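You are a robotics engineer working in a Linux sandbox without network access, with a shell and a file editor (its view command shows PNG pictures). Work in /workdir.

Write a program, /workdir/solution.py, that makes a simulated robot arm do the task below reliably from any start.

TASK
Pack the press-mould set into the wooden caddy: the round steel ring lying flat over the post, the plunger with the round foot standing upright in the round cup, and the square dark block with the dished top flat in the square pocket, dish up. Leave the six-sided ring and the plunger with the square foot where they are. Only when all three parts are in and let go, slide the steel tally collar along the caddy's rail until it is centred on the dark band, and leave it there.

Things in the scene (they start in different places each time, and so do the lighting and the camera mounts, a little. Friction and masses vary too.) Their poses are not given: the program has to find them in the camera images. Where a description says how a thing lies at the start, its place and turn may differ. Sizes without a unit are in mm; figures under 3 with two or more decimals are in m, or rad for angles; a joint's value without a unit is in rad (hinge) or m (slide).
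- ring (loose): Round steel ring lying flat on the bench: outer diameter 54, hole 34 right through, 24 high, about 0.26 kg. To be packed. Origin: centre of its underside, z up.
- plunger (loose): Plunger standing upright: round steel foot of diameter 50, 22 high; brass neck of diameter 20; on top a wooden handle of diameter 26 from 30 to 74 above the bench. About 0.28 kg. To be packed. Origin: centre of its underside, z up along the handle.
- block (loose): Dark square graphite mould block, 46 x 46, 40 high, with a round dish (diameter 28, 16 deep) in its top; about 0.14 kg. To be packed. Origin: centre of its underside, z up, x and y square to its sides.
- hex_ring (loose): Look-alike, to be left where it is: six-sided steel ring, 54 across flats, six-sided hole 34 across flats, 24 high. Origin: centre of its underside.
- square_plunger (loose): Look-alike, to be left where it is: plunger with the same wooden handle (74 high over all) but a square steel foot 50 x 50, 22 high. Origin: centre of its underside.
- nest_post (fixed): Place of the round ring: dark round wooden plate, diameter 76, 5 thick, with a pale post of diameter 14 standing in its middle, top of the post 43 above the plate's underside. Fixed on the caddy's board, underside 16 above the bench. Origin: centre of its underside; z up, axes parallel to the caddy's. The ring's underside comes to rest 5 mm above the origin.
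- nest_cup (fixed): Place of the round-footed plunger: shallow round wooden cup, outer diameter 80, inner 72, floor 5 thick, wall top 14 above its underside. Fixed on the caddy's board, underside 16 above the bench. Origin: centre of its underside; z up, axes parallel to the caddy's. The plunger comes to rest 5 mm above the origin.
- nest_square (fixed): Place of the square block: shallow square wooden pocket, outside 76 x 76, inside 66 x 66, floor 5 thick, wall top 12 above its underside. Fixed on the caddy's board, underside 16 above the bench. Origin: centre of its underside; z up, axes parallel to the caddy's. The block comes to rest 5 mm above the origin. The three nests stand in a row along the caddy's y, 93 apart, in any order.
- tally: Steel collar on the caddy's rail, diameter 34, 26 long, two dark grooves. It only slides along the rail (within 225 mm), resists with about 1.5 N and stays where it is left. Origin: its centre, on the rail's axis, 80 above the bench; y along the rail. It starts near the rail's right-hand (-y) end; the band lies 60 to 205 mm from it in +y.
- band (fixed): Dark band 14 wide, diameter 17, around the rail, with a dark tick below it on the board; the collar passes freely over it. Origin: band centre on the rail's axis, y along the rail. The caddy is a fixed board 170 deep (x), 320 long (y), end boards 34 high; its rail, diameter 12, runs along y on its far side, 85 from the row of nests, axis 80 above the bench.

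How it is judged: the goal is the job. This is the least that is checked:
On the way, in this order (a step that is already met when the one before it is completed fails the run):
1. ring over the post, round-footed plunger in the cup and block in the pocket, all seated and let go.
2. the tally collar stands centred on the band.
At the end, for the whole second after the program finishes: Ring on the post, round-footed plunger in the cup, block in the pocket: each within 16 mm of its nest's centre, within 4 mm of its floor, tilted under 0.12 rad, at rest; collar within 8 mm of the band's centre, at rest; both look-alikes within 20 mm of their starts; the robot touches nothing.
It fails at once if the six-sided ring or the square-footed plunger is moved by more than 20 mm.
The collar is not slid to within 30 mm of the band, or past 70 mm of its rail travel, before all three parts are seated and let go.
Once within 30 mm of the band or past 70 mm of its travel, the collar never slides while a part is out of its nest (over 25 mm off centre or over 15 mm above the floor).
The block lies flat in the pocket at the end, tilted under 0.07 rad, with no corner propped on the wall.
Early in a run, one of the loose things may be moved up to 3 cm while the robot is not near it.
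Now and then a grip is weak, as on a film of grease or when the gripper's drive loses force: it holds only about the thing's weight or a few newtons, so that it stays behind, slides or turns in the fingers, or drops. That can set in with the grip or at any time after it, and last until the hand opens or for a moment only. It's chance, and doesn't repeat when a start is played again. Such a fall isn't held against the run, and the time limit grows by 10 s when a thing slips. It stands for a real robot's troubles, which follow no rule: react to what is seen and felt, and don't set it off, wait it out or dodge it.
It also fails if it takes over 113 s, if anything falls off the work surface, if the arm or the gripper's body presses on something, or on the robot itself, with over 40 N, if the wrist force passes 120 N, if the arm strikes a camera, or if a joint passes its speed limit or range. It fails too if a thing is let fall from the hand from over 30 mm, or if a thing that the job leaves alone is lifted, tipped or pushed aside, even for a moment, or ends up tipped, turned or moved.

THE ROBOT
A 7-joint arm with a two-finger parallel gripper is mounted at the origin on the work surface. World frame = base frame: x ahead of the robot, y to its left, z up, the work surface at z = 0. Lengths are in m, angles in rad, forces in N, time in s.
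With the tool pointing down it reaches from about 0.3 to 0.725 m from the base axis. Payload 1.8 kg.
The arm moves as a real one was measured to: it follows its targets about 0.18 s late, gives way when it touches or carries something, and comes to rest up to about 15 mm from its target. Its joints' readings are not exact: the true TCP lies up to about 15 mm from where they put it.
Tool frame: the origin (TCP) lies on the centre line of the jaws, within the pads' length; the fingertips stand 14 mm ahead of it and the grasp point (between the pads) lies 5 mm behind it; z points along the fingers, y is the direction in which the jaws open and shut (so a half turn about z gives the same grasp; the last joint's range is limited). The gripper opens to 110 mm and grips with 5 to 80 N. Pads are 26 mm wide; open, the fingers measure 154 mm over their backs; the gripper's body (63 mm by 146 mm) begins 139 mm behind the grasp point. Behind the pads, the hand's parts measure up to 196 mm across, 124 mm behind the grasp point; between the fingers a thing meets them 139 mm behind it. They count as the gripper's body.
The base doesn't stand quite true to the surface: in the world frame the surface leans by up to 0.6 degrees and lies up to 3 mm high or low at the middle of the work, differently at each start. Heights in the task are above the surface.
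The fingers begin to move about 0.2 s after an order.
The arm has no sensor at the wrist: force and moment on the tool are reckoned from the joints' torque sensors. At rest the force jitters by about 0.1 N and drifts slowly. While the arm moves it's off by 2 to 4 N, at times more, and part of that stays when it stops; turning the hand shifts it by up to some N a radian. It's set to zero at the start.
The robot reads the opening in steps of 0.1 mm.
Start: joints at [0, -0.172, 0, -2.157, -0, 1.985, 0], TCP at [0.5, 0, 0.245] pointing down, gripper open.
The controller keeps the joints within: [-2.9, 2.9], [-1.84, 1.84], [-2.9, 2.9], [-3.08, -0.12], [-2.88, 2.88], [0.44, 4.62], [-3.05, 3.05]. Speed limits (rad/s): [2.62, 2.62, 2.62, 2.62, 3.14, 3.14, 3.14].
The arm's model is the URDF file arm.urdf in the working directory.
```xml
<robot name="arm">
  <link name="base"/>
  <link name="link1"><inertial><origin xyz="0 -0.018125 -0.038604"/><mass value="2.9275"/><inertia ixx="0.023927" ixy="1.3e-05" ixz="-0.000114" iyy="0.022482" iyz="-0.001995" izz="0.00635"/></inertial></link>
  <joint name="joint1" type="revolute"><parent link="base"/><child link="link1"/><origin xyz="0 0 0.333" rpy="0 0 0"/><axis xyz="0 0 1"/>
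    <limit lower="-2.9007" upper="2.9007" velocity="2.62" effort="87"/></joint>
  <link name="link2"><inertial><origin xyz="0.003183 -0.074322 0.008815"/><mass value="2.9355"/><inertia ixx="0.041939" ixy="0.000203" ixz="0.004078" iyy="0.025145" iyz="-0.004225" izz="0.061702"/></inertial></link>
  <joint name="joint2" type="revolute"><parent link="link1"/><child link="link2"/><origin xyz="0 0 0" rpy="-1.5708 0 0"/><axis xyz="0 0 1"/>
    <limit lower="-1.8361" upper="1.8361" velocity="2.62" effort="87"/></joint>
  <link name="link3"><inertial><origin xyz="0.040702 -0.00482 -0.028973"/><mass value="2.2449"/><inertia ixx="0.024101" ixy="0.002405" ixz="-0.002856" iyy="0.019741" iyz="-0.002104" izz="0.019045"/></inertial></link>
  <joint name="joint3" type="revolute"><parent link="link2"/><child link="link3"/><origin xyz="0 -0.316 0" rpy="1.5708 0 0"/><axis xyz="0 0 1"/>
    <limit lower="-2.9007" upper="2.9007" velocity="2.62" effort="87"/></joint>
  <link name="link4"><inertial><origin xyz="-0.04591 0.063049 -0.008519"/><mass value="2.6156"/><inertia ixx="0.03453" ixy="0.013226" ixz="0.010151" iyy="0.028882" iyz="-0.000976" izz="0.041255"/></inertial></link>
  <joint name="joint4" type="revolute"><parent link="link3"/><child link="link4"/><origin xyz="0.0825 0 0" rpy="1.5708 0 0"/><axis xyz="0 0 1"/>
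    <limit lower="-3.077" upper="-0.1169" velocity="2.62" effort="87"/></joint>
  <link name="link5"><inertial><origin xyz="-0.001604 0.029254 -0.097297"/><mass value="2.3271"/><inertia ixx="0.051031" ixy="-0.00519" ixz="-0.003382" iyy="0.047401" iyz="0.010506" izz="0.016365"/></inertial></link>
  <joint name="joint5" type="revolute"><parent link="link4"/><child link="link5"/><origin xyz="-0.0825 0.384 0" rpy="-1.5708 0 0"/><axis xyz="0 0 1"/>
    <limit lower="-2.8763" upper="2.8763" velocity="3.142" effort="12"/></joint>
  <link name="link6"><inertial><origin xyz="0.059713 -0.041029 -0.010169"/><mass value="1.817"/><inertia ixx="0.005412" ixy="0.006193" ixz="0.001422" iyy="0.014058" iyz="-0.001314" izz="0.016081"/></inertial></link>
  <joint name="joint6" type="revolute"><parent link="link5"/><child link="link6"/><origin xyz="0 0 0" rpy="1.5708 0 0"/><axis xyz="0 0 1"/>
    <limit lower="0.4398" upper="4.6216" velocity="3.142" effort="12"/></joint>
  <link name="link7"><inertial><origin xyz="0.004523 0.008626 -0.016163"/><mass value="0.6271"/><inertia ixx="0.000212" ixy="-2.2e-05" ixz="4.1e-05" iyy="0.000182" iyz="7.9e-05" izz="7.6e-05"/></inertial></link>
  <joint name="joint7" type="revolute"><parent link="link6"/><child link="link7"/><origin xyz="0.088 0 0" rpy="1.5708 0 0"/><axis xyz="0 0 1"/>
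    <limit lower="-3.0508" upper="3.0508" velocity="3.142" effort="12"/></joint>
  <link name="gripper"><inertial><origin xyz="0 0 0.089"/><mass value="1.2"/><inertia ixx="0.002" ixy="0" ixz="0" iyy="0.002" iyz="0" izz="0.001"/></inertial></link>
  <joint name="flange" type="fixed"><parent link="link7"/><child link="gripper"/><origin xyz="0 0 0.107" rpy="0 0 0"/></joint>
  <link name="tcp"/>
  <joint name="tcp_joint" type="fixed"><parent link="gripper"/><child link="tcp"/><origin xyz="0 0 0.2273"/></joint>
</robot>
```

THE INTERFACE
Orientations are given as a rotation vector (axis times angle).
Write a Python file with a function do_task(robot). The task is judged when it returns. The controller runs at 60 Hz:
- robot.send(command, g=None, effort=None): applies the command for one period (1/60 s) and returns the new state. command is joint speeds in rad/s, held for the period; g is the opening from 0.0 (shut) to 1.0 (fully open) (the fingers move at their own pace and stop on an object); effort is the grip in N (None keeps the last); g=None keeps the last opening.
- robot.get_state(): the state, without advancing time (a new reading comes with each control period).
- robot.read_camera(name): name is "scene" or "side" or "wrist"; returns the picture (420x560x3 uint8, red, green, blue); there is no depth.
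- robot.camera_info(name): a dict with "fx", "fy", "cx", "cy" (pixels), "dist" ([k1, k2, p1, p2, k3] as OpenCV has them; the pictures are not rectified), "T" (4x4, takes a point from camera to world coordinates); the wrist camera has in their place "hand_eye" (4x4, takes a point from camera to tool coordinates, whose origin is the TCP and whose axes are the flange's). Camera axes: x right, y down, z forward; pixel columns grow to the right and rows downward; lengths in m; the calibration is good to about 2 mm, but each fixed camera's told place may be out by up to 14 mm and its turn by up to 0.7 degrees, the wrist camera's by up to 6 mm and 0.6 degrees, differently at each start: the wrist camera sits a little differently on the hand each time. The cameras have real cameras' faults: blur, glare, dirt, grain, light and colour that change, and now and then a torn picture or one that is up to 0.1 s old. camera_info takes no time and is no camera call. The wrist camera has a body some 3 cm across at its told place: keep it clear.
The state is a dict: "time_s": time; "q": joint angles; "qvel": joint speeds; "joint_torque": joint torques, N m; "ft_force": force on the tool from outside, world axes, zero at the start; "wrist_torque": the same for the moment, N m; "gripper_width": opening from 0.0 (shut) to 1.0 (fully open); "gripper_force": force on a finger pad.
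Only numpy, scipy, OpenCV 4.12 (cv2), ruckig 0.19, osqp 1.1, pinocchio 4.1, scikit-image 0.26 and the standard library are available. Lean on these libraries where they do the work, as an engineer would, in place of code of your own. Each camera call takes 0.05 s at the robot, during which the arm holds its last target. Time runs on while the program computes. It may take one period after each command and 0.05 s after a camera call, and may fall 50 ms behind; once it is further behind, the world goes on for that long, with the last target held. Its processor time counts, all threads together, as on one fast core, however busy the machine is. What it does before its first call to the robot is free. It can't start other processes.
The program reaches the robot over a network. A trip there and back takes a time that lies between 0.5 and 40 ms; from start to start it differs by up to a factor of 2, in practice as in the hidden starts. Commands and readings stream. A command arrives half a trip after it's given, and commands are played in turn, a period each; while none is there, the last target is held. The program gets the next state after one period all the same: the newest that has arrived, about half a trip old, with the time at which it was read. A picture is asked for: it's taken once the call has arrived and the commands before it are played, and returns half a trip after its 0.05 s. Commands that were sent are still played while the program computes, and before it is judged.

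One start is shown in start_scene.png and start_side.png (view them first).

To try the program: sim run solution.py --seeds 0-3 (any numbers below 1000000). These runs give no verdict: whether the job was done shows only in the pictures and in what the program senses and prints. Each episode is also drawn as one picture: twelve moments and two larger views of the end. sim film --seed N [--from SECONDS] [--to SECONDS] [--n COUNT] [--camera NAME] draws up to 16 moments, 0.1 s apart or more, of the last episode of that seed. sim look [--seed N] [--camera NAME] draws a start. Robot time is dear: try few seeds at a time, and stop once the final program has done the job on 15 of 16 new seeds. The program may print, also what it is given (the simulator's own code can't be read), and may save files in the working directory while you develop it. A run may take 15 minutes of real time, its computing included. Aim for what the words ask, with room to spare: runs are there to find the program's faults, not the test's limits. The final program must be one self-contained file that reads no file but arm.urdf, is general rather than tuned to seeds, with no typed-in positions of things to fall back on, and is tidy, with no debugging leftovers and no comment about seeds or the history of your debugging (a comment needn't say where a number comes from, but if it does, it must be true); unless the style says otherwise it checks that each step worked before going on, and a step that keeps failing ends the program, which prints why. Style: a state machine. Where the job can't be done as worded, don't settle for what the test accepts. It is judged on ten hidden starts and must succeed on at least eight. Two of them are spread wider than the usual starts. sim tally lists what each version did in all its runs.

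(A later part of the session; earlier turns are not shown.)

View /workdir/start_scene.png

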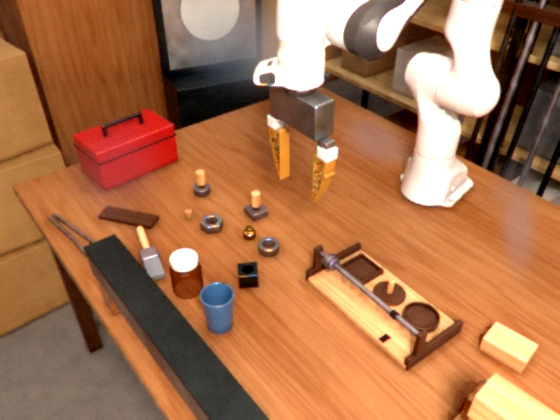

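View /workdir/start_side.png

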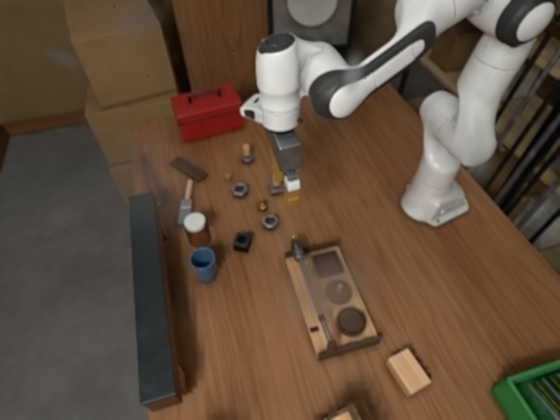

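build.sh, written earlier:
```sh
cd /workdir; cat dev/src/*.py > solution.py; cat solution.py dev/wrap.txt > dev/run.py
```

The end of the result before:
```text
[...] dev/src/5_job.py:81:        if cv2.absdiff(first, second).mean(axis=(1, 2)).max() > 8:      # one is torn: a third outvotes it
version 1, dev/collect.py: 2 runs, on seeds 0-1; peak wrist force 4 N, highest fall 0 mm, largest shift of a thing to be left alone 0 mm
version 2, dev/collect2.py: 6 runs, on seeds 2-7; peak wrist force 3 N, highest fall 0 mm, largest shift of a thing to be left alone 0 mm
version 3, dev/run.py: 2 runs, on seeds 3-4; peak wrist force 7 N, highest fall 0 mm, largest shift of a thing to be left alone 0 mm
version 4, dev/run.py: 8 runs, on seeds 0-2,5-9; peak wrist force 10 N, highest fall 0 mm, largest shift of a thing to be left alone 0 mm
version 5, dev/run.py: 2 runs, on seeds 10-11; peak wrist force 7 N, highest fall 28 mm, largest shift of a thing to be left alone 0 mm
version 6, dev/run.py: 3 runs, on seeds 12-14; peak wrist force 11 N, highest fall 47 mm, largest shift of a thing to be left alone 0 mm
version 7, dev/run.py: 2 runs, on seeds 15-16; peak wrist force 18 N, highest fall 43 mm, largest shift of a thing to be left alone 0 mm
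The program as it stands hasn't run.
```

```bash
cd /workdir && grep -n "class Trouble" -A3 dev/src/*; grep -n "COLLAR\b\|JAW_ROOM =\|RAIL_X," dev/src/[234]* | head; sed -n 88,98p dev/src/3_vision.py
python3 - <<'E'
exec(open('dev/ed.py').read())
sub(V,'field_','strips')
sub(J,"# one is torn: a third outvotes it","# one may be torn: a third decides",
"""        if not (self.move_to_height(top + 0.012, Arm.NEAR, pushed) and self.move_to_height(pose[2], Arm.GENTLE, pushed)):
""","""        over_top = self.move_to_height(top + 0.012, Arm.NEAR, pushed)
        if not (over_top and self.move_to_height(pose[2], Arm.GENTLE, pushed)):
""",
"GRIP_FORCE, COLLAR_FORCE = 40.0, 20.0\n","GRIP_FORCE, COLLAR_FORCE = 40.0, 20.0\nCOLLAR_WIDTH = 0.034\n",
"arm.set_jaws(0.034 + 2 * JAW_ROOM, COLLAR_FORCE)","arm.set_jaws(COLLAR_WIDTH + 2 * JAW_ROOM, COLLAR_FORCE)",
"if not 0.028 < arm.width < 0.037:","if not -0.006 < arm.width - COLLAR_WIDTH < 0.003:",
"arm.width < 0.026","arm.width < COLLAR_WIDTH - 0.008",
"""        self.arm.set_jaws(0.034 + 2 * JAW_ROOM)
        self.arm.await_jaws()
""","""        self.open_jaws(COLLAR_WIDTH)
""",
"""        arm.set_jaws(PARTS[self.name].width + 2 * JAW_ROOM)
        arm.await_jaws()
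        self.held""","""        self.open_jaws(PARTS[self.name].width)
        self.held""",
"""    def let_go(self):
""",'''    def open_jaws(self, width):
        """Open the jaws clear of a thing of the given width."""
        self.arm.set_jaws(width + 2 * JAW_ROOM)
        for _ in range(MAX_FAILURES):
            self.arm.await_jaws()
            if self.arm.width > width + 0.003:
                return
        raise Trouble("the jaws do not open")

    def let_go(self):
''')
E
sh dev/build.sh; awk 'length>120' solution.py; python3 -m pyflakes solution.py; ls dev/inject.py
```

```text
dev/src/4_world.py:11:class Trouble(Exception):
dev/src/4_world.py-12-    """The job cannot go on."""
dev/src/4_world.py-13-
dev/src/4_world.py-14-
dev/src/2_shapes.py:130:RAIL_X, RAIL_Z = 0.085, 0.080
dev/src/2_shapes.py:148:COLLAR = Shape([Prism(0, 32.5, -12.5, 12.5, along_y=True)]
dev/src/3_vision.py:306:        matches = np.array([view.match(shape, caddy @ frame([RAIL_X, y, RAIL_Z])) for view, caddy in sights])
dev/src/4_world.py:5:JAW_ROOM = 0.008          # free between each jaw and a part before it is gripped
dev/src/4_world.py:78:        collar = self.caddy @ frame([RAIL_X, self.collar_y, RAIL_Z])
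dev/src/4_world.py:79:        return self.loose(but) + [(self.caddy_shape, self.caddy), (COLLAR, collar)]
        normals = along[:, ::-1] * [1, -1] / (np.linalg.norm(along, axis=1)[:, None] + 1e-9)
        shown = self.shows(pixels) | (not masked)
        return points[shown], pixels[shown], normals[shown], shown.mean()

    def profiles(self, pixels, normals, steps):
        """Along each normal: the squared contrast in its direction, and the squared contrast in all."""
        field_ = lookup(self.edges, pixels[:, None] + normals[:, None] * steps[:, None])
        nx, ny = normals.T[:, :, None]
        return field_[..., 1] * (nx * nx - ny * ny) + field_[..., 2] * 2 * nx * ny, field_[..., 0]

    def match(self, shape, pose):
ls: cannot access 'dev/inject.py': No such file or directory
```

```bash
cd /workdir && sim run solution.py --seeds 100-103 > dev/f1.log 2>&1; grep -v -E '(CHECK_GRIP|LIFT|CARRY|GRASP|CHOOSE_PART|FIND_.*|CALIBRATE|SEAT|LOCATE|CHECK_PART)$' dev/f1.log
```

```text
seed 100: ran (87.15 s, 4.41 s of it while the program computed)
  peaks (forces smoothed over 0.04 s; joint_speed as a share of its limit): {'wrist_N': 7.12, 'joint_speed': 0.57}
  printed:
      12.3 s          the views agree to 0.58 pixels; the nests are for ring, plunger, block
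      14.9 s          the band is 153.0 mm from the collar, match 0.48 and 0.53
      16.4 s  ring    to be gripped at [ 0.473 -0.276  0.007 -1.   ], tilt 0.00, risk 0.01
      19.0 s  ring    the fingers met something 1.5 mm short
      20.9 s  ring    in the hand: shifted 1.5 mm, tilt 0.01, match 0.77
      26.0 s  ring    in the hand: shifted 0.6 mm, tilt 0.00, match 0.69
      28.4 s  ring    touched down -2.1 mm above where it should
      30.5 s  ring    ring is (1.8, 2.1) mm off its nest's centre, tilt 0.00, match 0.93
      31.8 s  block   to be gripped at [ 0.512 -0.021  0.014 -0.393], tilt 0.00, risk 0.17
      35.1 s  block   the grip has gone weak
      35.1 s  block   SET_DOWN
      38.2 s  block   to be gripped at [ 0.512 -0.021  0.014 -0.39 ], tilt 0.00, risk 0.21
      42.1 s  block   the grip has gone weak
      42.1 s  block   SET_DOWN
      45.5 s  block   to be gripped at [ 0.512 -0.021  0.014 -0.385], tilt 0.00, risk 0.22
      50.1 s  block   in the hand: shifted 1.8 mm, tilt 0.01, match 0.72
      54.9 s  block   in the hand: shifted 1.0 mm, tilt 0.00, match 0.72
      57.1 s  block   touched down 0.7 mm above where it should
      59.4 s  block   block is (2.0, 1.1) mm off its nest's centre, tilt 0.00, match 0.81
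      61.3 s  plunger to be gripped at [ 0.402 -0.118  0.036 -0.7  ], tilt 0.00, risk 0.05
      65.4 s  plunger in the hand: shifted 1.3 mm, tilt 0.01, match 0.55
      69.9 s  plunger in the hand: shifted 0.4 mm, tilt 0.00, match 0.54
      72.6 s  plunger touched down -0.2 mm above where it should
      74.6 s  plunger plunger is (1.3, 1.0) mm off its nest's centre, tilt 0.00, match 0.83
      74.6 s          CHECK_SET
      75.5 s          ring is (2.7, 3.0) mm off its nest's centre, tilt 0.00, match 0.85
      75.5 s          block is (1.7, 1.9) mm off its nest's centre, tilt 0.00, match 0.84
      75.5 s          plunger is (1.6, 0.8) mm off its nest's centre, tilt 0.00, match 0.80
      75.5 s          GRIP_COLLAR
      77.5 s          collar is -153.5 mm from the band, match 0.52
      80.0 s          SLIDE_COLLAR
      83.4 s          CHECK_COLLAR
      85.6 s          collar is 1.0 mm from the band, match 0.52
      85.6 s          done: the set is packed and the collar is on the band
seed 101: ran (73.89 s, 3.0 s of it while the program computed)
  peaks (forces smoothed over 0.04 s; joint_speed as a share of its limit): {'wrist_N': 5.46, 'joint_speed': 0.57}
  printed:
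      12.3 s          the views agree to 0.55 pixels; the nests are for block, ring, plunger
      14.7 s          the band is 184.5 mm from the collar, match 0.43 and 0.58
      16.3 s  ring    to be gripped at [ 0.346 -0.475  0.007 -1.2  ], tilt 0.00, risk 0.01
      20.5 s  ring    in the hand: shifted 0.7 mm, tilt 0.01, match 0.89
      26.5 s  ring    in the hand: shifted 0.8 mm, tilt 0.00, match 0.81
      28.8 s  ring    touched down -0.6 mm above where it should
      30.9 s  ring    ring is (0.0, 1.5) mm off its nest's centre, tilt 0.00, match 0.97
      32.8 s  block   to be gripped at [0.541 0.047 0.014 1.172], tilt 0.00, risk 0.06
      36.6 s  block   in the hand: shifted 1.8 mm, tilt 0.01, match 0.87
      41.4 s  block   in the hand: shifted 0.7 mm, tilt 0.00, match 0.84
      43.6 s  block   touched down 0.2 mm above where it should
      45.9 s  block   block is (-1.1, 4.2) mm off its nest's centre, tilt 0.00, match 0.75
      47.3 s  plunger to be gripped at [ 0.622 -0.114  0.036 -1.2  ], tilt 0.00, risk 0.04
      51.1 s  plunger in the hand: shifted 0.9 mm, tilt 0.01, match 0.73
      56.2 s  plunger in the hand: shifted 1.5 mm, tilt 0.00, match 0.68
      58.8 s  plunger touched down -2.8 mm above where it should
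      60.8 s  plunger plunger is (1.4, 3.7) mm off its nest's centre, tilt 0.00, match 0.83
      60.8 s          CHECK_SET
      61.9 s          ring is (0.3, 1.0) mm off its nest's centre, tilt 0.00, match 0.97
      61.9 s          block is (1.6, 1.4) mm off its nest's centre, tilt 0.00, match 0.83
      61.9 s          plunger is (0.8, 2.7) mm off its nest's centre, tilt 0.00, match 0.88
      61.9 s          GRIP_COLLAR
      63.8 s          collar is -184.0 mm from the band, match 0.58
      66.3 s          SLIDE_COLLAR
      70.1 s          CHECK_COLLAR
      72.3 s          collar is 0.5 mm from the band, match 0.57
      72.3 s          done: the set is packed and the collar is on the band
seed 102: ran (99.73 s, 4.88 s of it while the program computed)
  peaks (forces smoothed over 0.04 s; joint_speed as a share of its limit): {'wrist_N': 7.15, 'joint_speed': 0.57}
  printed:
      12.2 s          the views agree to 0.54 pixels; the nests are for block, plunger, ring
      14.7 s          the band is 124.0 mm from the collar, match 0.48 and 0.55
      16.1 s  ring    to be gripped at [ 0.5   -0.465  0.007 -0.9  ], tilt 0.00, risk 0.01
      20.6 s  ring    in the hand: shifted 1.4 mm, tilt 0.00, match 0.82
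      26.4 s  ring    in the hand: shifted 1.3 mm, tilt 0.00, match 0.60
      28.9 s  ring    touched down -3.4 mm above where it should
      31.0 s  ring    ring is (0.7, 1.1) mm off its nest's centre, tilt 0.00, match 0.86
      32.6 s  block   to be gripped at [ 0.531 -0.113  0.014 -0.173], tilt 0.00, risk 0.11
      36.6 s  block   in the hand: shifted 0.8 mm, tilt 0.01, match 0.67
      36.7 s  block   a slip is felt
      36.8 s  block   the grip has gone weak
      36.8 s  block   SET_DOWN
      40.7 s  block   to be gripped at [ 0.53  -0.113  0.014 -0.175], tilt 0.00, risk 0.11
      44.5 s  block   the grip has gone weak
      44.5 s  block   SET_DOWN
      47.8 s  block   to be gripped at [ 0.53  -0.113  0.014 -0.191], tilt 0.00, risk 0.12
      52.0 s  block   the grip has gone weak
      52.0 s  block   SET_DOWN
      55.8 s  block   to be gripped at [ 0.528 -0.113  0.014 -0.198], tilt 0.00, risk 0.14
      60.3 s  block   in the hand: shifted 0.7 mm, tilt 0.01, match 0.69
      64.8 s  block   in the hand: shifted 1.0 mm, tilt 0.00, match 0.70
      67.1 s  block   touched down 0.0 mm above where it should
      69.2 s  block   block is (2.3, 0.7) mm off its nest's centre, tilt 0.00, match 0.69
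      71.2 s  plunger to be gripped at [ 0.654 -0.241  0.036  0.7  ], tilt 0.00, risk 0.04
      75.0 s  plunger in the hand: shifted 1.0 mm, tilt 0.01, match 0.71
      80.5 s  plunger in the hand: shifted 2.0 mm, tilt 0.00, match 0.57
      83.0 s  plunger touched down -5.8 mm above where it should
      85.0 s  plunger plunger is (1.4, 2.6) mm off its nest's centre, tilt 0.00, match 0.83
      85.0 s          CHECK_SET
      85.9 s          ring is (1.0, 1.2) mm off its nest's centre, tilt 0.00, match 0.88
      85.9 s  block   the part needs a closer look
      86.9 s  block   block is (-0.6, 1.2) mm off its nest's centre, tilt 0.00, match 0.73
      86.9 s          CHECK_SET
      88.1 s          ring is (1.1, 1.6) mm off its nest's centre, tilt 0.00, match 0.88
      88.1 s          plunger is (1.7, 2.8) mm off its nest's centre, tilt 0.00, match 0.80
      88.1 s          GRIP_COLLAR
      90.0 s          collar is -123.5 mm from the band, match 0.48
      92.8 s          SLIDE_COLLAR
      95.8 s          CHECK_COLLAR
      98.2 s          collar is 0.0 mm from the band, match 0.41
      98.2 s          done: the set is packed and the collar is on the band
seed 103: ran (73.07 s, 3.1 s of it while the program computed)
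  peaks (forces smoothed over 0.04 s; joint_speed as a share of its limit): {'wrist_N': 7.69, 'joint_speed': 0.57}
  printed:
      12.4 s          the views agree to 0.62 pixels; the nests are for plunger, ring, block
      14.9 s          the band is 87.0 mm from the collar, match 0.48 and 0.51
      16.6 s  ring    to be gripped at [ 0.353 -0.284  0.007 -0.7  ], tilt 0.00, risk 0.01
      20.7 s  ring    in the hand: shifted 0.9 mm, tilt 0.01, match 0.86
      25.9 s  ring    in the hand: shifted 0.3 mm, tilt 0.00, match 0.86
      28.5 s  ring    touched down 0.4 mm above where it should
      30.6 s  ring    ring is (0.3, 0.2) mm off its nest's centre, tilt 0.00, match 0.94
      32.6 s  block   to be gripped at [ 0.676 -0.127  0.014  1.214], tilt 0.00, risk 0.11
      36.6 s  block   in the hand: shifted 1.5 mm, tilt 0.01, match 0.84
      42.7 s  block   in the hand: shifted 0.8 mm, tilt 0.00, match 0.76
      44.9 s  block   touched down -0.3 mm above where it should
      47.1 s  block   block is (0.8, 0.2) mm off its nest's centre, tilt 0.00, match 0.89
      48.7 s  plunger to be gripped at [ 0.559 -0.014  0.036 -0.3  ], tilt 0.00, risk 0.06
      52.6 s  plunger in the hand: shifted 0.6 mm, tilt 0.01, match 0.75
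      56.6 s  plunger in the hand: shifted 0.3 mm, tilt 0.00, match 0.75
      59.2 s  plunger touched down 0.7 mm above where it should
      61.2 s  plunger plunger is (1.3, 0.6) mm off its nest's centre, tilt 0.00, match 0.84
      61.2 s          CHECK_SET
      62.2 s          ring is (0.1, 0.2) mm off its nest's centre, tilt 0.00, match 0.95
      62.2 s          block is (1.5, 0.2) mm off its nest's centre, tilt 0.00, match 0.83
      62.2 s          plunger is (1.4, 0.7) mm off its nest's centre, tilt 0.00, match 0.75
      62.2 s          GRIP_COLLAR
      64.2 s          collar is -87.0 mm from the band, match 0.52
      66.6 s          SLIDE_COLLAR
      69.2 s          CHECK_COLLAR
      71.6 s          collar is 0.5 mm from the band, match 0.54
      71.6 s          done: the set is packed and the collar is on the band
seed 100 drawn, picture: /workdir/pics/film_29_100.png
seed 101 drawn, picture: /workdir/pics/film_29_101.png
seed 102 drawn, picture: /workdir/pics/film_29_102.png
seed 103 drawn, picture: /workdir/pics/film_29_103.png
4 run
```

```bash
cd /workdir && cat dev/wrap.txt dev/slips.py; sim run dev/run.py --seeds 102 > dev/f2.log 2>&1; grep -E 'block|seed' dev/f2.log; ls -t dev/runs | head -2
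```

```text


import pickle,os,traceback
def do_task(robot):
    job=Job(robot); a=job.arm; shots=[]; log=[]; said=[]
    t0=a._tick
    def tick(p=None):
        t0(p); log.append((a.goal.copy(),a.pose(),a.state,a.target.copy()))
    a._tick=tick
    l0=job.look
    def look():
        v=l0(); shots.append(dict(t=a.time,pic=v.picture,q=v.q,tool=v.tool,w=v.opening,name=job.name,held=job.held,things=dict(job.world.things))); return v
    job.look=look
    if os.path.exists('dev/inject.py'): exec(open('dev/inject.py').read(),globals()); inject(job)
    try: job.run()
    except Exception: print(traceback.format_exc())
    k=job.arm.kinematics; print('offsets',np.round(k.offsets*1e3,1),np.round(k.sag*1e3,2)[[1,3]],np.round(pin.log6(k.base).vector*1e3,1))
    fn=f'dev/runs/r{int(__import__("time").time())%100000}_{os.getpid()}.pkl'
    pickle.dump(dict(info=robot.camera_info('wrist'),he=job.camera.hand_eye,log=log,shots=shots,world=job.world.__dict__,off=k.offsets,sag=k.sag,base=k.base),open(fn,'wb')); print(fn)
import pickle,sys,numpy as np
for f in sys.argv[1:]:
    L=pickle.load(open(f,'rb'))['log']; g=np.array([l[2]['gripper_force'] for l in L]); t=np.array([l[2]['time_s'] for l in L]); w=np.array([l[2]['gripper_width']*110 for l in L])
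    on=np.flatnonzero((g[1:]>.5)&(g[:-1]<=.5)); off=np.flatnonzero((g[1:]<=.5)&(g[:-1]>.5))
    for a,b in zip(on,off):
        if b-a>8:
            k=[i for i in range(a+5,b-2) if abs(w[i]-w[i-1])>.15 or abs(g[i]-g[i-1])>1.5]
            if k: print(f,'grip %.1f-%.1f'%(t[a],t[b]),[(round(float(t[i]),2),round(float(w[i]),1),round(g[i]),round(L[i][1][2]*1e3)) for i in [k[0]-1]+k[:12]])
seed 102: ran (78.68 s, 3.16 s of it while the program computed)
      12.3 s          the views agree to 0.55 pixels; the nests are for block, plunger, ring
      31.0 s  block   LOCATE
      32.5 s  block   to be gripped at [ 0.528 -0.114  0.014 -0.18 ], tilt 0.00, risk 0.12
      32.5 s  block   GRASP
      35.6 s  block   LIFT
      36.2 s  block   CHECK_GRIP
      36.6 s  block   in the hand: shifted 1.3 mm, tilt 0.01, match 0.72
      36.6 s  block   CARRY
      40.8 s  block   SEAT
      41.0 s  block   in the hand: shifted 0.9 mm, tilt 0.00, match 0.68
      43.4 s  block   touched down 0.4 mm above where it should
      43.9 s  block   CHECK_PART
      45.5 s  block   block is (-0.8, 1.7) mm off its nest's centre, tilt 0.00, match 0.70
      45.5 s  block   CHOOSE_PART
      64.7 s  block   the part needs a closer look
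      64.7 s  block   CHECK_PART
      65.7 s  block   block is (-0.7, 3.0) mm off its nest's centre, tilt 0.00, match 0.73
      65.7 s  block   CHOOSE_PART
seed 102 drawn, picture: /workdir/pics/film_30_102.png
r19948_470.pkl
r19687_6340.pkl
```

```bash
cd /workdir && python3 - <<'E'
import pickle,numpy as np,glob
L=pickle.load(open('dev/runs/r19948_470.pkl','rb'))['log']
g=np.array([l[2]['gripper_force'] for l in L]); t=np.array([l[2]['time_s'] for l in L]);w=np.array([l[2]['gripper_width']*110 for l in L])
m=(t>35.6)&(t<43.3); print(g[m].min(),g[m].max(),g[m].std(),w[m].min(),w[m].max())
E
python3 dev/slips.py dev/runs/r*.pkl 2>&1 | cut -c1-330; grep -A22 "31.8 s  block   to be" dev/f1.log
```

View /workdir/pics/film_29_102.png

```text
40.16654364139413 40.20448973924033 0.0030512445273277403 43.68542986425339 43.68542986425339
dev/runs/r18720_16548.pkl grip 21.0-30.2 [(28.32, 50.3, 40, 75), (28.34, 49.5, 31, 74), (28.36, 49.9, 24, 72), (28.38, 50.0, 21, 71), (28.41, 48.8, 41, 68), (28.43, 48.5, 40, 66)]
dev/runs/r18723_16547.pkl grip 21.1-30.5 [(21.25, 50.8, 40, 5), (21.27, 48.8, 41, 5)]
dev/runs/r18723_16553.pkl grip 20.9-29.9 [(24.49, 50.3, 40, 48), (24.51, 49.5, 41, 48), (24.52, 50.1, 22, 48), (24.54, 50.6, 16, 48), (24.56, 50.7, 14, 48), (24.57, 49.3, 41, 48), (24.59, 49.0, 40, 48)]
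dev/runs/r18728_16551.pkl grip 51.8-54.4 [(52.0, 23.2, 40, 35), (52.02, 22.5, 30, 35), (52.03, 23.1, 22, 35), (52.05, 23.2, 19, 35)]
dev/runs/r18797_29014.pkl grip 20.9-31.2 [(21.04, 50.8, 40, 5), (21.06, 49.5, 41, 5), (21.07, 49.0, 40, 5)]
dev/runs/r18804_28542.pkl grip 38.3-40.7 [(38.5, 44.0, 40, 13), (38.52, 44.0, 30, 14), (38.53, 44.8, 16, 14), (38.55, 45.2, 9, 14), (38.57, 45.5, 6, 14)]
dev/runs/r19276_15308.pkl grip 28.0-30.8 [(30.27, 49.9, 40, 8), (30.29, 47.5, 36, 8), (30.31, 47.3, 32, 8), (30.32, 47.0, 30, 8)]
dev/runs/r19276_15308.pkl grip 65.2-70.9 [(65.53, 22.0, 40, 42), (65.55, 22.4, 31, 43), (65.57, 22.7, 27, 45), (65.58, 22.7, 26, 46), (65.63, 21.7, 40, 51)]
dev/runs/r19292_15307.pkl grip 19.3-21.3 [(19.5, 51.0, 40, 6), (19.52, 49.7, 30, 7), (19.53, 50.7, 18, 7), (19.55, 51.1, 14, 7), (19.57, 51.2, 13, 7), (20.83, 52.9, 1, 5), (20.85, 56.0, 1, 5), (20.87, 60.0, 2, 5), (20.88, 62.9, 2, 5), (20.9, 65.0, 2, 5), (20.92, 66.5, 3, 5), (20.93, 67.5, 3, 5), (20.95, 68.3, 3, 5)]
dev/runs/r19445_24576.pkl grip 33.6-41.6 [(33.79, 50.0, 40, 6), (33.81, 49.0, 41, 6), (33.83, 48.8, 40, 6)]
dev/runs/r19687_6340.pkl grip 27.8-28.6 [(27.85, 46.6, 43, 41), (27.87, 36.5, 16, 42), (27.88, 26.7, 11, 42), (27.9, 18.8, 6, 43), (27.92, 13.5, 28, 43), (27.93, 10.0, 44, 43), (28.53, 11.7, 11, 43), (28.55, 14.7, 3, 43)]
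dev/runs/r19687_6340.pkl grip 28.6-28.8 [(28.72, 64.7, 1, 44), (28.73, 66.2, 1, 44), (28.75, 67.3, 1, 44), (28.77, 68.1, 1, 44)]
dev/runs/r19948_470.pkl grip 19.3-29.1 [(19.52, 50.4, 40, 7), (19.53, 49.5, 41, 7), (19.55, 49.2, 40, 7)]
      31.8 s  block   to be gripped at [ 0.512 -0.021  0.014 -0.393], tilt 0.00, risk 0.17
      31.8 s  block   GRASP
      34.9 s  block   LIFT
      35.0 s  block   CHECK_GRIP
      35.1 s  block   the grip has gone weak
      35.1 s  block   SET_DOWN
      36.3 s  block   LOCATE
      38.2 s  block   to be gripped at [ 0.512 -0.021  0.014 -0.39 ], tilt 0.00, risk 0.21
      38.2 s  block   GRASP
      41.9 s  block   LIFT
      42.0 s  block   CHECK_GRIP
      42.1 s  block   the grip has gone weak
      42.1 s  block   SET_DOWN
      43.6 s  block   LOCATE
      45.5 s  block   to be gripped at [ 0.512 -0.021  0.014 -0.385], tilt 0.00, risk 0.22
      45.5 s  block   GRASP
      49.1 s  block   LIFT
      49.7 s  block   CHECK_GRIP
      50.1 s  block   in the hand: shifted 1.8 mm, tilt 0.01, match 0.72
      50.1 s  block   CARRY
      54.6 s  block   SEAT
      54.9 s  block   in the hand: shifted 1.0 mm, tilt 0.00, match 0.72
      57.1 s  block   touched down 0.7 mm above where it should
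```

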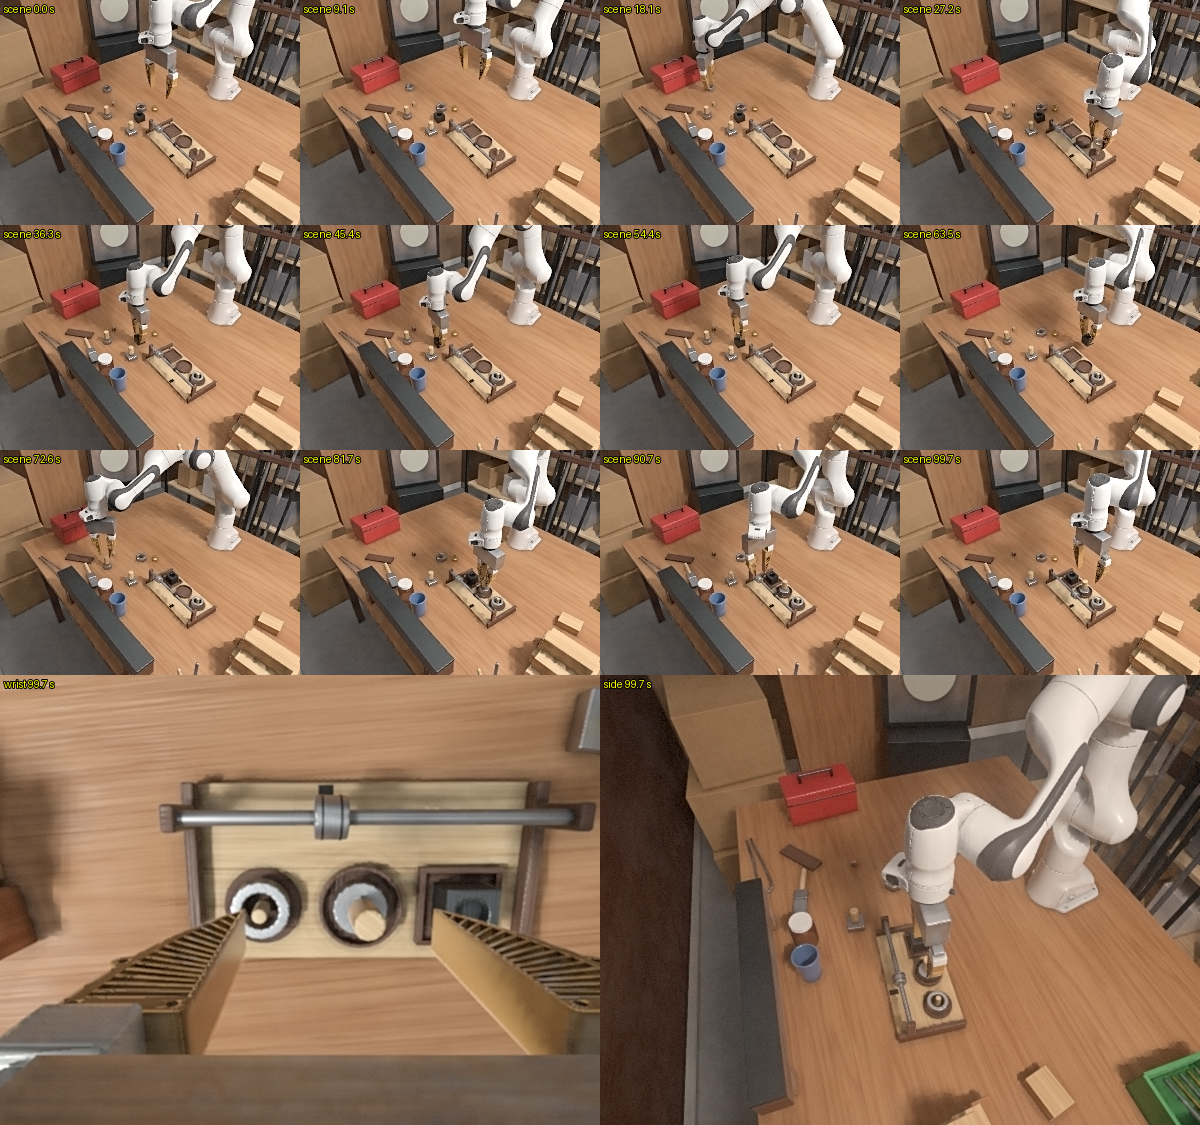

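```bash
cd /workdir && cat > dev/f.sh <<'E'
grep -v -E '(CHECK_GRIP|LIFT|CARRY|GRASP|CHOOSE_PART|FIND_.*|CALIBRATE|SEAT|LOCATE|CHECK_PART|_COLLAR|CHECK_SET|printed:)$' $1 | grep -v -E 'shifted [0-2]\.[0-9] mm|^ +[0-9.]+ s  [a-z]+ +[a-z]+ is \('
E
sim run solution.py --seeds 104-109 > dev/f3.log 2>&1; sh dev/f.sh dev/f3.log; sim tally | tail -3
```

```text
seed 104: ran (84.18 s, 3.63 s of it while the program computed)
  peaks (forces smoothed over 0.04 s; joint_speed as a share of its limit): {'wrist_N': 7.44, 'joint_speed': 0.57}
      12.4 s          the views agree to 0.54 pixels; the nests are for block, plunger, ring
      14.8 s          the band is 170.0 mm from the collar, match 0.41 and 0.56
      16.4 s  ring    to be gripped at [ 0.598 -0.246  0.007 -1.3  ], tilt 0.00, risk 0.01
      28.9 s  ring    touched down -1.0 mm above where it should
      33.5 s  block   to be gripped at [ 0.555 -0.4    0.014 -0.634], tilt 0.00, risk 0.06
      36.8 s  block   the grip has gone weak
      36.8 s  block   SET_DOWN
      39.9 s  block   to be gripped at [ 0.555 -0.4    0.014 -0.656], tilt 0.00, risk 0.04
      52.3 s  block   touched down -2.0 mm above where it should
      57.4 s  plunger to be gripped at [ 0.474 -0.239  0.036 -1.1  ], tilt 0.00, risk 0.02
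      68.7 s  plunger touched down -2.0 mm above where it should
      71.8 s          ring is (0.3, 0.3) mm off its nest's centre, tilt 0.00, match 0.95
      71.8 s          block is (1.0, 1.8) mm off its nest's centre, tilt 0.00, match 0.82
      71.8 s          plunger is (0.4, 0.7) mm off its nest's centre, tilt 0.00, match 0.70
      73.9 s          collar is -170.0 mm from the band, match 0.34
      82.7 s          collar is 0.5 mm from the band, match 0.47
      82.7 s          done: the set is packed and the collar is on the band
seed 105: ran (72.05 s, 3.01 s of it while the program computed)
  peaks (forces smoothed over 0.04 s; joint_speed as a share of its limit): {'wrist_N': 5.16, 'joint_speed': 0.57}
      12.5 s          the views agree to 0.75 pixels; the nests are for ring, block, plunger
      14.9 s          the band is 98.0 mm from the collar, match 0.52 and 0.57
      16.5 s  ring    to be gripped at [ 0.538 -0.268  0.007 -1.5  ], tilt 0.00, risk 0.03
      27.6 s  ring    touched down 2.6 mm above where it should
      31.1 s  block   to be gripped at [ 0.618 -0.113  0.014 -1.274], tilt 0.00, risk 0.06
      42.1 s  block   touched down 3.0 mm above where it should
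      46.2 s  plunger to be gripped at [ 0.626 -0.316  0.036  0.8  ], tilt 0.00, risk 0.02
      58.1 s  plunger touched down 3.8 mm above where it should
      61.2 s          ring is (1.9, 0.9) mm off its nest's centre, tilt 0.00, match 0.90
      61.2 s          block is (1.2, 4.8) mm off its nest's centre, tilt 0.00, match 0.87
      61.2 s          plunger is (0.9, 0.8) mm off its nest's centre, tilt 0.00, match 0.89
      63.1 s          collar is -98.0 mm from the band, match 0.55
      70.5 s          collar is 0.5 mm from the band, match 0.56
      70.5 s          done: the set is packed and the collar is on the band
seed 106: ran (89.33 s, 4.28 s of it while the program computed)
  peaks (forces smoothed over 0.04 s; joint_speed as a share of its limit): {'wrist_N': 6.44, 'joint_speed': 0.57}
      12.4 s          the views agree to 0.57 pixels; the nests are for block, plunger, ring
      14.8 s          the band is 86.0 mm from the collar, match 0.52 and 0.58
      16.5 s  ring    to be gripped at [ 0.514 -0.212  0.007  0.9  ], tilt 0.00, risk 0.02
      28.4 s  ring    touched down 0.9 mm above where it should
      32.6 s  block   to be gripped at [ 0.702 -0.169  0.014 -1.049], tilt 0.00, risk 0.23
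      35.7 s  block   the grip has gone weak
      35.7 s  block   SET_DOWN
      39.0 s  block   to be gripped at [ 0.702 -0.17   0.014 -1.039], tilt 0.00, risk 0.29
      43.1 s  block   the grip has gone weak
      43.1 s  block   SET_DOWN
      46.9 s  block   to be gripped at [ 0.701 -0.169  0.014 -1.024], tilt 0.00, risk 0.35
      59.1 s  block   touched down 0.4 mm above where it should
      63.4 s  plunger to be gripped at [ 0.574 -0.417  0.036 -1.4  ], tilt 0.00, risk 0.03
      75.9 s  plunger touched down 0.4 mm above where it should
      78.8 s          ring is (1.1, -0.6) mm off its nest's centre, tilt 0.00, match 0.94
      78.8 s          block is (0.8, 0.4) mm off its nest's centre, tilt 0.00, match 0.86
      78.8 s          plunger is (-0.2, 0.2) mm off its nest's centre, tilt 0.00, match 0.88
      80.7 s          collar is -84.5 mm from the band, match 0.50
      87.8 s          collar is -1.5 mm from the band, match 0.53
      87.8 s          done: the set is packed and the collar is on the band
seed 107: ran (88.53 s, 3.99 s of it while the program computed)
  peaks (forces smoothed over 0.04 s; joint_speed as a share of its limit): {'wrist_N': 7.95, 'joint_speed': 0.57}
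      12.6 s          the views agree to 0.55 pixels; the nests are for plunger, ring, block
      14.9 s          the band is 79.5 mm from the collar, match 0.54 and 0.58
      16.6 s  ring    to be gripped at [ 0.695 -0.043  0.007 -0.9  ], tilt 0.00, risk 0.04
      28.6 s  ring    touched down -0.5 mm above where it should
      33.2 s  block   to be gripped at [ 0.377 -0.43   0.014 -1.119], tilt 0.00, risk 0.00
      36.5 s  block   the grip has gone weak
      36.5 s  block   SET_DOWN
      39.6 s  block   to be gripped at [ 0.376 -0.431  0.014 -1.119], tilt 0.00, risk 0.00
      52.1 s  block   touched down 2.6 mm above where it should
      55.9 s  plunger to be gripped at [ 0.417 -0.067  0.036 -0.9  ], tilt 0.00, risk 0.04
      59.9 s  plunger in the hand: shifted 17.0 mm, tilt 0.04, match 0.86
      59.9 s  plunger the part has slid or leans in the hand
      59.9 s  plunger SET_DOWN
      63.1 s  plunger to be gripped at [ 0.417 -0.068  0.036 -0.9  ], tilt 0.00, risk 0.03
      74.1 s  plunger touched down 1.7 mm above where it should
      77.3 s          ring is (1.4, 0.2) mm off its nest's centre, tilt 0.00, match 0.96
      77.3 s          block is (0.3, 0.9) mm off its nest's centre, tilt 0.00, match 0.79
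      77.3 s          plunger is (0.8, 2.0) mm off its nest's centre, tilt 0.00, match 0.83
      79.3 s          collar is -78.5 mm from the band, match 0.54
      87.0 s          collar is 0.0 mm from the band, match 0.57
      87.0 s          done: the set is packed and the collar is on the band
seed 108: ran (75.76 s, 3.0 s of it while the program computed)
  peaks (forces smoothed over 0.04 s; joint_speed as a share of its limit): {'wrist_N': 6.68, 'joint_speed': 0.57}
      12.3 s          the views agree to 0.49 pixels; the nests are for plunger, ring, block
      14.6 s          the band is 91.5 mm from the collar, match 0.49 and 0.56
      16.5 s  ring    to be gripped at [ 0.49  -0.005  0.007 -1.3  ], tilt 0.00, risk 0.01
      27.2 s  ring    touched down 0.3 mm above where it should
      31.8 s  block   to be gripped at [ 0.497 -0.332  0.014  0.1  ], tilt 0.00, risk 0.06
      44.2 s  block   touched down 3.2 mm above where it should
      48.6 s  plunger to be gripped at [ 0.629 -0.22   0.036  1.3  ], tilt 0.00, risk 0.08
      61.4 s  plunger touched down -0.2 mm above where it should
      64.6 s          ring is (0.9, 0.5) mm off its nest's centre, tilt 0.00, match 0.96
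      64.6 s          block is (-0.5, 0.2) mm off its nest's centre, tilt 0.00, match 0.83
      64.6 s          plunger is (1.2, 1.6) mm off its nest's centre, tilt 0.00, match 0.87
      66.6 s          collar is -91.5 mm from the band, match 0.55
      74.2 s          collar is 0.5 mm from the band, match 0.54
      74.2 s          done: the set is packed and the collar is on the band
seed 109: ran (76.88 s, 3.06 s of it while the program computed)
  peaks (forces smoothed over 0.04 s; joint_speed as a share of its limit): {'wrist_N': 6.85, 'joint_speed': 0.58}
      12.5 s          the views agree to 0.50 pixels; the nests are for plunger, ring, block
      14.8 s          the band is 113.0 mm from the collar, match 0.60 and 0.60
      16.9 s  ring    to be gripped at [ 0.507 -0.158  0.007  1.4  ], tilt 0.00, risk 0.03
      29.1 s  ring    touched down 1.0 mm above where it should
      33.9 s  block   to be gripped at [ 0.381 -0.478  0.014 -0.462], tilt 0.00, risk 0.00
      46.2 s  block   touched down 0.1 mm above where it should
      50.7 s  plunger to be gripped at [ 0.391 -0.288  0.036 -1.5  ], tilt 0.00, risk 0.03
      62.0 s  plunger touched down 0.1 mm above where it should
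      65.3 s          ring is (0.9, 0.9) mm off its nest's centre, tilt 0.00, match 0.97
      65.3 s          block is (-0.0, 0.8) mm off its nest's centre, tilt 0.00, match 0.82
      65.3 s          plunger is (0.5, 1.7) mm off its nest's centre, tilt 0.00, match 0.85
      67.3 s          collar is -112.5 mm from the band, match 0.57
      75.4 s          collar is 0.5 mm from the band, match 0.58
      75.4 s          done: the set is packed and the collar is on the band
seed 104 drawn, picture: /workdir/pics/film_36_104.png
seed 105 drawn, picture: /workdir/pics/film_36_105.png
seed 106 drawn, picture: /workdir/pics/film_36_106.png
seed 107 drawn, picture: /workdir/pics/film_36_107.png
seed 108 drawn, picture: /workdir/pics/film_36_108.png
seed 109 drawn, picture: /workdir/pics/film_36_109.png
6 run
version 7, dev/run.py: 2 runs, on seeds 15-16; peak wrist force 18 N, highest fall 43 mm, largest shift of a thing to be left alone 0 mm
version 8, solution.py as it stands: 10 runs, on seeds 100-109; peak wrist force 8 N, highest fall 0 mm, largest shift of a thing to be left alone 1 mm
version 9, dev/run.py: 1 runs, on seeds 102; peak wrist force 8 N, highest fall 0 mm, largest shift of a thing to be left alone 0 mm
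```

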